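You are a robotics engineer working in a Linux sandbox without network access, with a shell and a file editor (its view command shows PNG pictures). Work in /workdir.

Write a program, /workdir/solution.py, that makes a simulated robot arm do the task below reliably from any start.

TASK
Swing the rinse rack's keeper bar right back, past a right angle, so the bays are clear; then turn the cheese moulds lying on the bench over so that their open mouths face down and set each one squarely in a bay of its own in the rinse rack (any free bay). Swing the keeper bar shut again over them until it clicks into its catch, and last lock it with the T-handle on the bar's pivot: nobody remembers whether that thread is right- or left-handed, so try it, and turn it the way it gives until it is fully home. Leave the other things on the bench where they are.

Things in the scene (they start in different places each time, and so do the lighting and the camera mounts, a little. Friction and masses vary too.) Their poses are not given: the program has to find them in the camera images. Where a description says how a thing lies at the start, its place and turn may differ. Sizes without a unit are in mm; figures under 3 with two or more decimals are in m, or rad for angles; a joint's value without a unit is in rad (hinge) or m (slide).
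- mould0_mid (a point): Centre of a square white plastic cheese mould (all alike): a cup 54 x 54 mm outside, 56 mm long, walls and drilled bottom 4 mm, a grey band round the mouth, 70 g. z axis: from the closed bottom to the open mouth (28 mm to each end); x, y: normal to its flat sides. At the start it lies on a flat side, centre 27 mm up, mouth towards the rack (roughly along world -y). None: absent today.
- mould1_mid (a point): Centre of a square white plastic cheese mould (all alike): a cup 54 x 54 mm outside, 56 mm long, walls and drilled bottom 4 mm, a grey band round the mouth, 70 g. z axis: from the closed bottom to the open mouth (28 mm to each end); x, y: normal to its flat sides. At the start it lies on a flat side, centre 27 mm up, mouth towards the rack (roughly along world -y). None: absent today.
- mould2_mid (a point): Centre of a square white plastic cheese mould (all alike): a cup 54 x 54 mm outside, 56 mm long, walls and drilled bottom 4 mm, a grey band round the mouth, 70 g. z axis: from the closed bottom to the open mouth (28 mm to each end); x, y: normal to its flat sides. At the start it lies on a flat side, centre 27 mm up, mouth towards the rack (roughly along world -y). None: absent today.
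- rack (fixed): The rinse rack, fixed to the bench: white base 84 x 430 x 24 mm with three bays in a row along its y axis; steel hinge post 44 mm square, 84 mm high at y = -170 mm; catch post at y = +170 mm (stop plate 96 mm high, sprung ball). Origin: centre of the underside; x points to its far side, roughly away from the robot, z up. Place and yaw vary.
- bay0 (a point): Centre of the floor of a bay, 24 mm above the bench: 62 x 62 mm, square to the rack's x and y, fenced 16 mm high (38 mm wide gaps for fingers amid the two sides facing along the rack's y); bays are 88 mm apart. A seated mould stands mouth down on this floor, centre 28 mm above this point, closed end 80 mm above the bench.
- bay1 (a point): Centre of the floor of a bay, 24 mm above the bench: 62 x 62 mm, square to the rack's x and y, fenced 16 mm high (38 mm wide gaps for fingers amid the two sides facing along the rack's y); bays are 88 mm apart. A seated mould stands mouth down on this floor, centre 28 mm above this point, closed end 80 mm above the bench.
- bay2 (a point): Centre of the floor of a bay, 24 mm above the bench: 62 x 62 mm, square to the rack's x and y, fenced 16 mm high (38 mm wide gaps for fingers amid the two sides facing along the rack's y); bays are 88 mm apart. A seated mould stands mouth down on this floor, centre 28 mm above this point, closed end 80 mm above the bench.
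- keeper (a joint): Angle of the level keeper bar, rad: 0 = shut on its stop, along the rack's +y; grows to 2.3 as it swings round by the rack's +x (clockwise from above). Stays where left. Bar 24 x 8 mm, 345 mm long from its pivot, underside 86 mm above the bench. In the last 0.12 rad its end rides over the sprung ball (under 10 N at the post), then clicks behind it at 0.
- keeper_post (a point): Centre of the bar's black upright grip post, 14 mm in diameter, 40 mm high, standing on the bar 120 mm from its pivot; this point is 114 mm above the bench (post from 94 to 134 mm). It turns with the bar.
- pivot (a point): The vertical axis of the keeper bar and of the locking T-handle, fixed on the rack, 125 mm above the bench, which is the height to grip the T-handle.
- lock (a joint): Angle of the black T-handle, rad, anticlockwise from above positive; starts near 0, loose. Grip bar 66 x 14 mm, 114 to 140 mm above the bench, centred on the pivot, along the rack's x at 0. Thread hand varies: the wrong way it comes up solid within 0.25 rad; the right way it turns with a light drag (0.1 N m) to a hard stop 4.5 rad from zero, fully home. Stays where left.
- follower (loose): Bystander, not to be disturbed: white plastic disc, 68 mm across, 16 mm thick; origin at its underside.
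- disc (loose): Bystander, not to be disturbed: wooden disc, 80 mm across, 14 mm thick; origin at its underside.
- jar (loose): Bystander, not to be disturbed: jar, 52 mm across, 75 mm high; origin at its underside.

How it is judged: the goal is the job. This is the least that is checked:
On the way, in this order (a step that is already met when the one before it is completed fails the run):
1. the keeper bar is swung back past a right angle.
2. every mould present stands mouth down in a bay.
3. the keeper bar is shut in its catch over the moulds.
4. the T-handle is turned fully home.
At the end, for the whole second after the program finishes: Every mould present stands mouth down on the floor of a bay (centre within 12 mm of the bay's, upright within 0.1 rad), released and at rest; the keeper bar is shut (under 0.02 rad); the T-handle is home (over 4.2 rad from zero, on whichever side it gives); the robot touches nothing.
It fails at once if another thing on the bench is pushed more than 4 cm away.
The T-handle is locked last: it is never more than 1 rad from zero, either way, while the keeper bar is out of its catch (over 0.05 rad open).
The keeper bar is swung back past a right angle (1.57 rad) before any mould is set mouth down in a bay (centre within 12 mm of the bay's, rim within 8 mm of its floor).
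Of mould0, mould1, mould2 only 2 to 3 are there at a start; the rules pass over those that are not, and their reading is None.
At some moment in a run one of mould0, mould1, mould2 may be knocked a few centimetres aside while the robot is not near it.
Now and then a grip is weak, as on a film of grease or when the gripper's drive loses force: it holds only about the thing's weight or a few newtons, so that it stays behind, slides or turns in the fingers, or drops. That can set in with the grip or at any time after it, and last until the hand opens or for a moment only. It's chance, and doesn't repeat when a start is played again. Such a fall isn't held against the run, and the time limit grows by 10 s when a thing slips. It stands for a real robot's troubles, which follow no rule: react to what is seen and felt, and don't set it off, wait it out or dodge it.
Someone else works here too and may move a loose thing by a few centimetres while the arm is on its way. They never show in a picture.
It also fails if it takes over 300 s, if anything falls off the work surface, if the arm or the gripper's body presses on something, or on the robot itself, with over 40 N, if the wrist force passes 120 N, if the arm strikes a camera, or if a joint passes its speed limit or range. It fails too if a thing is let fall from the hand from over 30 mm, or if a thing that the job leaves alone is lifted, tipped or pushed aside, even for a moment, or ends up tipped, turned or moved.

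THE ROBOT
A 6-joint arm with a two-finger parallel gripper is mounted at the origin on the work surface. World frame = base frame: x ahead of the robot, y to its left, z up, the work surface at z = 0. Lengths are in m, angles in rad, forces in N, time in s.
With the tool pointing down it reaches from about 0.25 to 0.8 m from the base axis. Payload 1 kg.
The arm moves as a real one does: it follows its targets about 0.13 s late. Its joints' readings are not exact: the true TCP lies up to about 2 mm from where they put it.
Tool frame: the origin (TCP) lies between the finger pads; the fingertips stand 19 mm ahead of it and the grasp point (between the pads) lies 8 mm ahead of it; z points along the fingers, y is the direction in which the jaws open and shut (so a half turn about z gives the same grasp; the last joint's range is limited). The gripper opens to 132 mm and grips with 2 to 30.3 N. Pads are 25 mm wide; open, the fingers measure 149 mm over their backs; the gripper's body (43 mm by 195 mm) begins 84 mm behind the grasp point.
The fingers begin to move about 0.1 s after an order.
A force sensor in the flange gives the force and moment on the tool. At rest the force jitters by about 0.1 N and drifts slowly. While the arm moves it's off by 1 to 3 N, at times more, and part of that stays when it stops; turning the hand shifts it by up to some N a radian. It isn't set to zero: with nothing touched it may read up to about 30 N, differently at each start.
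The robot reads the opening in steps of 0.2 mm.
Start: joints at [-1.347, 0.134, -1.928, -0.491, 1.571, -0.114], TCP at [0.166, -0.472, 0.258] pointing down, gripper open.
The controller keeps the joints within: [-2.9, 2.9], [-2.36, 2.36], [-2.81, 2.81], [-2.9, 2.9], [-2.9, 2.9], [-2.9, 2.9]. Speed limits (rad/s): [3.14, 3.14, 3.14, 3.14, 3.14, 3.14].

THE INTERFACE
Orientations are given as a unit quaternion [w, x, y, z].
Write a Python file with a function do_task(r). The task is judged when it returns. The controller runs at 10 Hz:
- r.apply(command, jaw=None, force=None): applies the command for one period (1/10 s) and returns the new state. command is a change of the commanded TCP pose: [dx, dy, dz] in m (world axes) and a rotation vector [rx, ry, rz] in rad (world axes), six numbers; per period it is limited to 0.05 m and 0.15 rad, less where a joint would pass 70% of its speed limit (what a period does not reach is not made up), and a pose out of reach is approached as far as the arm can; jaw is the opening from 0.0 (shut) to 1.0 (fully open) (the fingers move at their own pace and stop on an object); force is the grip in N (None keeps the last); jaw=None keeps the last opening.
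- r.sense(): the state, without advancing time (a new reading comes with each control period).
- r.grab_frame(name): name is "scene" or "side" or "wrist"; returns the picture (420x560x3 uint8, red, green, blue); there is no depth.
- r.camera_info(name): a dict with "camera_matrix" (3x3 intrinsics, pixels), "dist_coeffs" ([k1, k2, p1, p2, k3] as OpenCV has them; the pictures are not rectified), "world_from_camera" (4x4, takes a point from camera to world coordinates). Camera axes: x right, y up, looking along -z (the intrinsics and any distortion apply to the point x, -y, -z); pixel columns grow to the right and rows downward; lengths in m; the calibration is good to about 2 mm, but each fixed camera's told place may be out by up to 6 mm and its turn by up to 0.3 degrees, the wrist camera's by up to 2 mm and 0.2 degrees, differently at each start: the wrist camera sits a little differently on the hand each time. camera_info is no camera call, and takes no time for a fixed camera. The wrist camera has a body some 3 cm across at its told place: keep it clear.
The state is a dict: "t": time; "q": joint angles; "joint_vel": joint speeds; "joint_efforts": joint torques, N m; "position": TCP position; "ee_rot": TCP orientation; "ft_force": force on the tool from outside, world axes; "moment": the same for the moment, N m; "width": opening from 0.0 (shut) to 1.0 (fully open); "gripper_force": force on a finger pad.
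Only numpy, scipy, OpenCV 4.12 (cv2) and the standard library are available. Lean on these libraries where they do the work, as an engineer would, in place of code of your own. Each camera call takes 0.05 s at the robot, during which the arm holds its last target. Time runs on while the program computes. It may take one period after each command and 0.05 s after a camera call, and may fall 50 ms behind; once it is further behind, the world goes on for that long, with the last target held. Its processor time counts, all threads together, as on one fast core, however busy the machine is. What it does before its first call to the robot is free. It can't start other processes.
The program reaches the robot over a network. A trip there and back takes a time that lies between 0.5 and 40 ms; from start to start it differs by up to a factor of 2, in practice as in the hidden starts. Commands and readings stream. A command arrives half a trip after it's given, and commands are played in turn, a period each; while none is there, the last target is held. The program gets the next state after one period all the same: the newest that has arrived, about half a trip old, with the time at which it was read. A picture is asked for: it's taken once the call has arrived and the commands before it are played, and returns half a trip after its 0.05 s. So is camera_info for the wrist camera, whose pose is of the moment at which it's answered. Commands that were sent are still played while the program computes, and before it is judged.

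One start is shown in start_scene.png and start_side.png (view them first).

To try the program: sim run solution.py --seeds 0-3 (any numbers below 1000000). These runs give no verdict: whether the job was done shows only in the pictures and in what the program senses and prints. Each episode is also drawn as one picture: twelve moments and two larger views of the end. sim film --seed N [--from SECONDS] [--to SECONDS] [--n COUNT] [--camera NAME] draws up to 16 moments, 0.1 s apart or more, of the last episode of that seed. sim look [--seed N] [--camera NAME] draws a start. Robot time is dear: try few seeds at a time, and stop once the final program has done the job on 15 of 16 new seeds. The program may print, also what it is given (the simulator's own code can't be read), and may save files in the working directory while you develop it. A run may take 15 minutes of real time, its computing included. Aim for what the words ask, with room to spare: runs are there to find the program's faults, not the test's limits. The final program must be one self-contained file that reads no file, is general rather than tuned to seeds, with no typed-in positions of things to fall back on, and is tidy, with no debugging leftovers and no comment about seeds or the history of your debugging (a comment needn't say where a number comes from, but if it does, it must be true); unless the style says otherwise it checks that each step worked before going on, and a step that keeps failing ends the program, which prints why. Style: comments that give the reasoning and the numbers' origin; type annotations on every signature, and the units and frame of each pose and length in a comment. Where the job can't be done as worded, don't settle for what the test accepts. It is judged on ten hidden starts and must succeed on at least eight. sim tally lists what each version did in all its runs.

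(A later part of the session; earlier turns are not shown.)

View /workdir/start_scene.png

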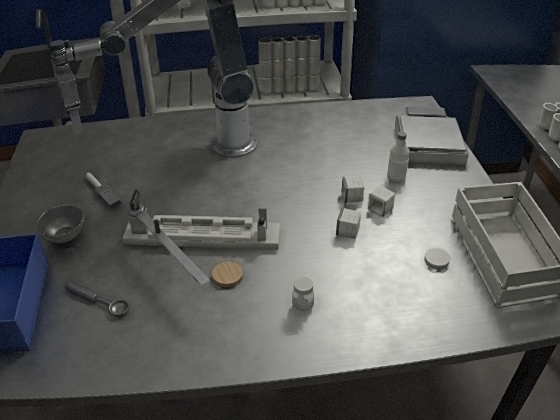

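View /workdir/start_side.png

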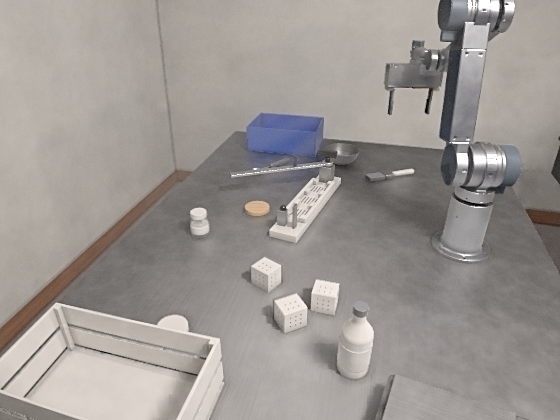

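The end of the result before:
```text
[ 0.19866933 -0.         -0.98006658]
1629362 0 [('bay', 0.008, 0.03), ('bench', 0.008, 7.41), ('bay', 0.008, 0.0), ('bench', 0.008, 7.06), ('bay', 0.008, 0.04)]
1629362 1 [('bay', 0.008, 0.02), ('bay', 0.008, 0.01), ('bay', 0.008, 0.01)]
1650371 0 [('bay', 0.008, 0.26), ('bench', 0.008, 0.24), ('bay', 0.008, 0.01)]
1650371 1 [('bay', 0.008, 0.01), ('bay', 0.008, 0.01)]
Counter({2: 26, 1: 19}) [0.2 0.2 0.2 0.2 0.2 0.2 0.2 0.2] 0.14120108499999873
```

```bash
cd /workdir; sim run dev/try.py --seeds 14-19 > dev/log.txt; grep -vE '^ +(hover 0.[56]|there 0.[56]|lock|keeper|cal|hand 0.[567])' dev/log.txt
```

```text
seed 14: ran (124.52 s, 5.4 s of it while the program computed)
  peaks (forces smoothed over 0.04 s; joint_speed as a share of its limit): {'wrist_N': 31.77, 'joint_speed': 0.46}; upsets: ['mould2 knocked at 67.8 s']
  printed:
      25.2 s  the keeper stands at 2.032 rad
      46.0 s  found 2 moulds
           set 0.0012 [-1.34  2.25  7.7  -0.02  1.19 -0.31]
           released 0.62 [-0.6 -0.2 -1.3 -0.  -0.  -4.8]
      66.1 s  set a mould in a bay
           set 0.0004 [-1.77  0.18  7.36  0.03  1.05 -0.06]
           released 0.41 [ 0.4  0.1  0.3 -0.  -0.  -3.9]
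      81.8 s  set a mould in a bay
      85.0 s  all 2 moulds are seated
           resync [-0.3 -2.5  1.9 -1.9 -3.5 -3. ]
           resync [ 0.6  2.7 -1.8 -1.4  1.4  3.8]
     101.4 s  the keeper stands at -0.002 rad
     112.8 s  the T-handle stands at -3.42 rad
     123.2 s  the T-handle stands at -4.49 rad, solid
     123.2 s  done
    /workdir/dev/data/run_1644979.pkl
seed 15: ran (123.31 s, 5.46 s of it while the program computed)
  peaks (forces smoothed over 0.04 s; joint_speed as a share of its limit): {'wrist_N': 31.14, 'joint_speed': 0.5}; upsets: ['mould1 knocked at 37.6 s']
  printed:
      24.4 s  the keeper stands at 2.017 rad
      45.2 s  found 2 moulds
           set -0.0005 [-2.03  1.13  8.34  0.2   1.28 -0.07]
           released 0.46 [ 1.7 -0.2  0.7 -0.  -0.  -2.7]
      64.8 s  set a mould in a bay
           set 0.0 [ 0.78  0.37 11.26  0.23  1.98  0.01]
           released 0.38 [-1.5  0.5 -0.2  0.  -0.  -7.5]
      80.8 s  set a mould in a bay
      84.4 s  all 2 moulds are seated
     100.3 s  the keeper stands at -0.005 rad
     111.3 s  the T-handle stands at -3.09 rad
     122.0 s  the T-handle stands at -4.52 rad, solid
     122.0 s  done
    /workdir/dev/data/run_1628165.pkl
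seed 16: ran (156.83 s, 6.47 s of it while the program computed)
  peaks (forces smoothed over 0.04 s; joint_speed as a share of its limit): {'wrist_N': 33.49, 'joint_speed': 0.42}; upsets: ['mould0 was moved 20 mm at 41.3 s']
  printed:
           resync [ 0.6 -2.   2.2  0.6 -4.  -2.6]
      25.0 s  the keeper stands at 2.017 rad
      45.8 s  found 3 moulds
      56.2 s  the mould has slipped in the fingers
      56.6 s  the mould slipped out of the hand
           relabel 0.22 [0.5464 0.0879 0.0455] [0.31 0.04 0.95]
           set 0.0004 [-2.33  1.84 11.72  0.07  1.74 -0.23]
           released 0.44 [ 0.2  0.8  0.  -0.  -0.  -8.5]
      75.7 s  set a mould in a bay
           set 0.0005 [-1.96 -0.32  8.03 -0.14  1.33 -0.02]
           released 0.42 [ 0.7  0.7  0.6 -0.   0.  -0.5]
      92.0 s  set a mould in a bay
           set 0.0003 [-2.28  0.69 11.33 -0.05  1.74 -0.11]
           released 0.43 [ 1.4  0.6  0.7 -0.   0.  -6.2]
     108.4 s  set a mould in a bay
     111.7 s  all 3 moulds are seated
           resync [-0.6  2.1 -2.1 -1.3  3.6  3.3]
     127.8 s  the keeper stands at -0.002 rad
     135.3 s  the T-handle stands at -0.13 rad, solid
     143.4 s  the T-handle stands at 2.07 rad
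     155.5 s  the T-handle stands at 4.48 rad, solid
     155.5 s  done
    /workdir/dev/data/run_1650509.pkl
seed 17: ran (133.14 s, 6.65 s of it while the program computed)
  peaks (forces smoothed over 0.04 s; joint_speed as a share of its limit): {'wrist_N': 23.0, 'joint_speed': 0.46}; upsets: ['mould2 knocked at 44.2 s']
  printed:
      24.6 s  the keeper stands at 2.023 rad
      45.5 s  found 2 moulds
           hover 0.11 [  -7.1    1.4   10.5 -107.2   20.5   45.9]
      53.5 s  the mould is not where it was
           set 0.0001 [-2.13  0.63 10.59  0.09  1.52 -0.1 ]
           released 0.46 [ 0.9  0.4  0.8 -0.   0.  -3.7]
      73.6 s  set a mould in a bay
           set 0.0001 [-1.27  0.78  6.85 -0.01  0.93 -0.07]
           released 0.47 [ 1.1  0.5  0.8  0.  -0.  -8.8]
      90.1 s  set a mould in a bay
      93.5 s  all 2 moulds are seated
     109.6 s  the keeper stands at -0.005 rad
     120.9 s  the T-handle stands at -3.15 rad
     131.7 s  the T-handle stands at -4.48 rad, solid
     131.7 s  done
    /workdir/dev/data/run_1639135.pkl
seed 18: ran (148.39 s, 7.18 s of it while the program computed)
  peaks (forces smoothed over 0.04 s; joint_speed as a share of its limit): {'wrist_N': 25.35, 'joint_speed': 0.47}; upsets: ['mould1 knocked at 8.6 s', 'mould0 was moved 35 mm at 67.3 s']
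  printed:
      24.4 s  the keeper stands at 2.023 rad
      44.9 s  found 3 moulds
           set 0.0001 [-1.49  1.27  9.04  0.22  1.28 -0.14]
           released 0.45 [ 1.1  0.1  0.6  0.  -0.  -5.7]
      64.4 s  set a mould in a bay
           set 0.0005 [-0.37  0.84  8.48  0.16  1.4  -0.15]
           released 0.41 [  4.3   0.    0.8  -0.    0.  -22.1]
      80.2 s  set a mould in a bay
           hover 0.08 [ 2.2  1.  24.  -0.  -0.   2.1]
      83.8 s  the mould is not where it was
           set 0.0008 [ 1.32  0.46 10.6   0.17  1.75 -0.09]
           released 0.38 [-0.1 -0.1 -0.2 -0.   0.  -1.5]
     105.3 s  set a mould in a bay
     108.8 s  all 3 moulds are seated
     124.8 s  the keeper stands at -0.002 rad
     136.1 s  the T-handle stands at -3.07 rad
     147.0 s  the T-handle stands at -4.50 rad, solid
     147.0 s  done
    /workdir/dev/data/run_1638612.pkl
seed 19: ran (123.67 s, 5.17 s of it while the program computed)
  peaks (forces smoothed over 0.04 s; joint_speed as a share of its limit): {'wrist_N': 33.48, 'joint_speed': 0.49}; upsets: ['mould2 knocked at 13.6 s']
  printed:
           resync [ 0.9 -2.   2.2  0.6 -4.1 -3. ]
      24.7 s  the keeper stands at 2.014 rad
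      45.5 s  found 2 moulds
           set 0.0008 [-2.64  0.51 10.31  0.1   1.47 -0.06]
           released 0.49 [ 0.9  0.5  0.6  0.   0.  -5.6]
      64.6 s  set a mould in a bay
           set 0.0008 [-2.   -0.79  9.33 -0.07  1.5   0.13]
           released 0.51 [  4.9   0.3   1.9   0.   -0.  -13.5]
      80.5 s  set a mould in a bay
      84.0 s  all 2 moulds are seated
           resync [-1.   1.9 -2.2 -1.2  4.   3.7]
     100.2 s  the keeper stands at -0.002 rad
     111.3 s  the T-handle stands at -2.98 rad
     122.3 s  the T-handle stands at -4.50 rad, solid
     122.3 s  done
    /workdir/dev/data/run_1654957.pkl
seed 14 drawn, picture: /workdir/pics/film_33_14.png
seed 15 drawn, picture: /workdir/pics/film_33_15.png
seed 16 drawn, picture: /workdir/pics/film_33_16.png
seed 17 drawn, picture: /workdir/pics/film_33_17.png
seed 18 drawn, picture: /workdir/pics/film_33_18.png
seed 19 drawn, picture: /workdir/pics/film_33_19.png
6 run
```

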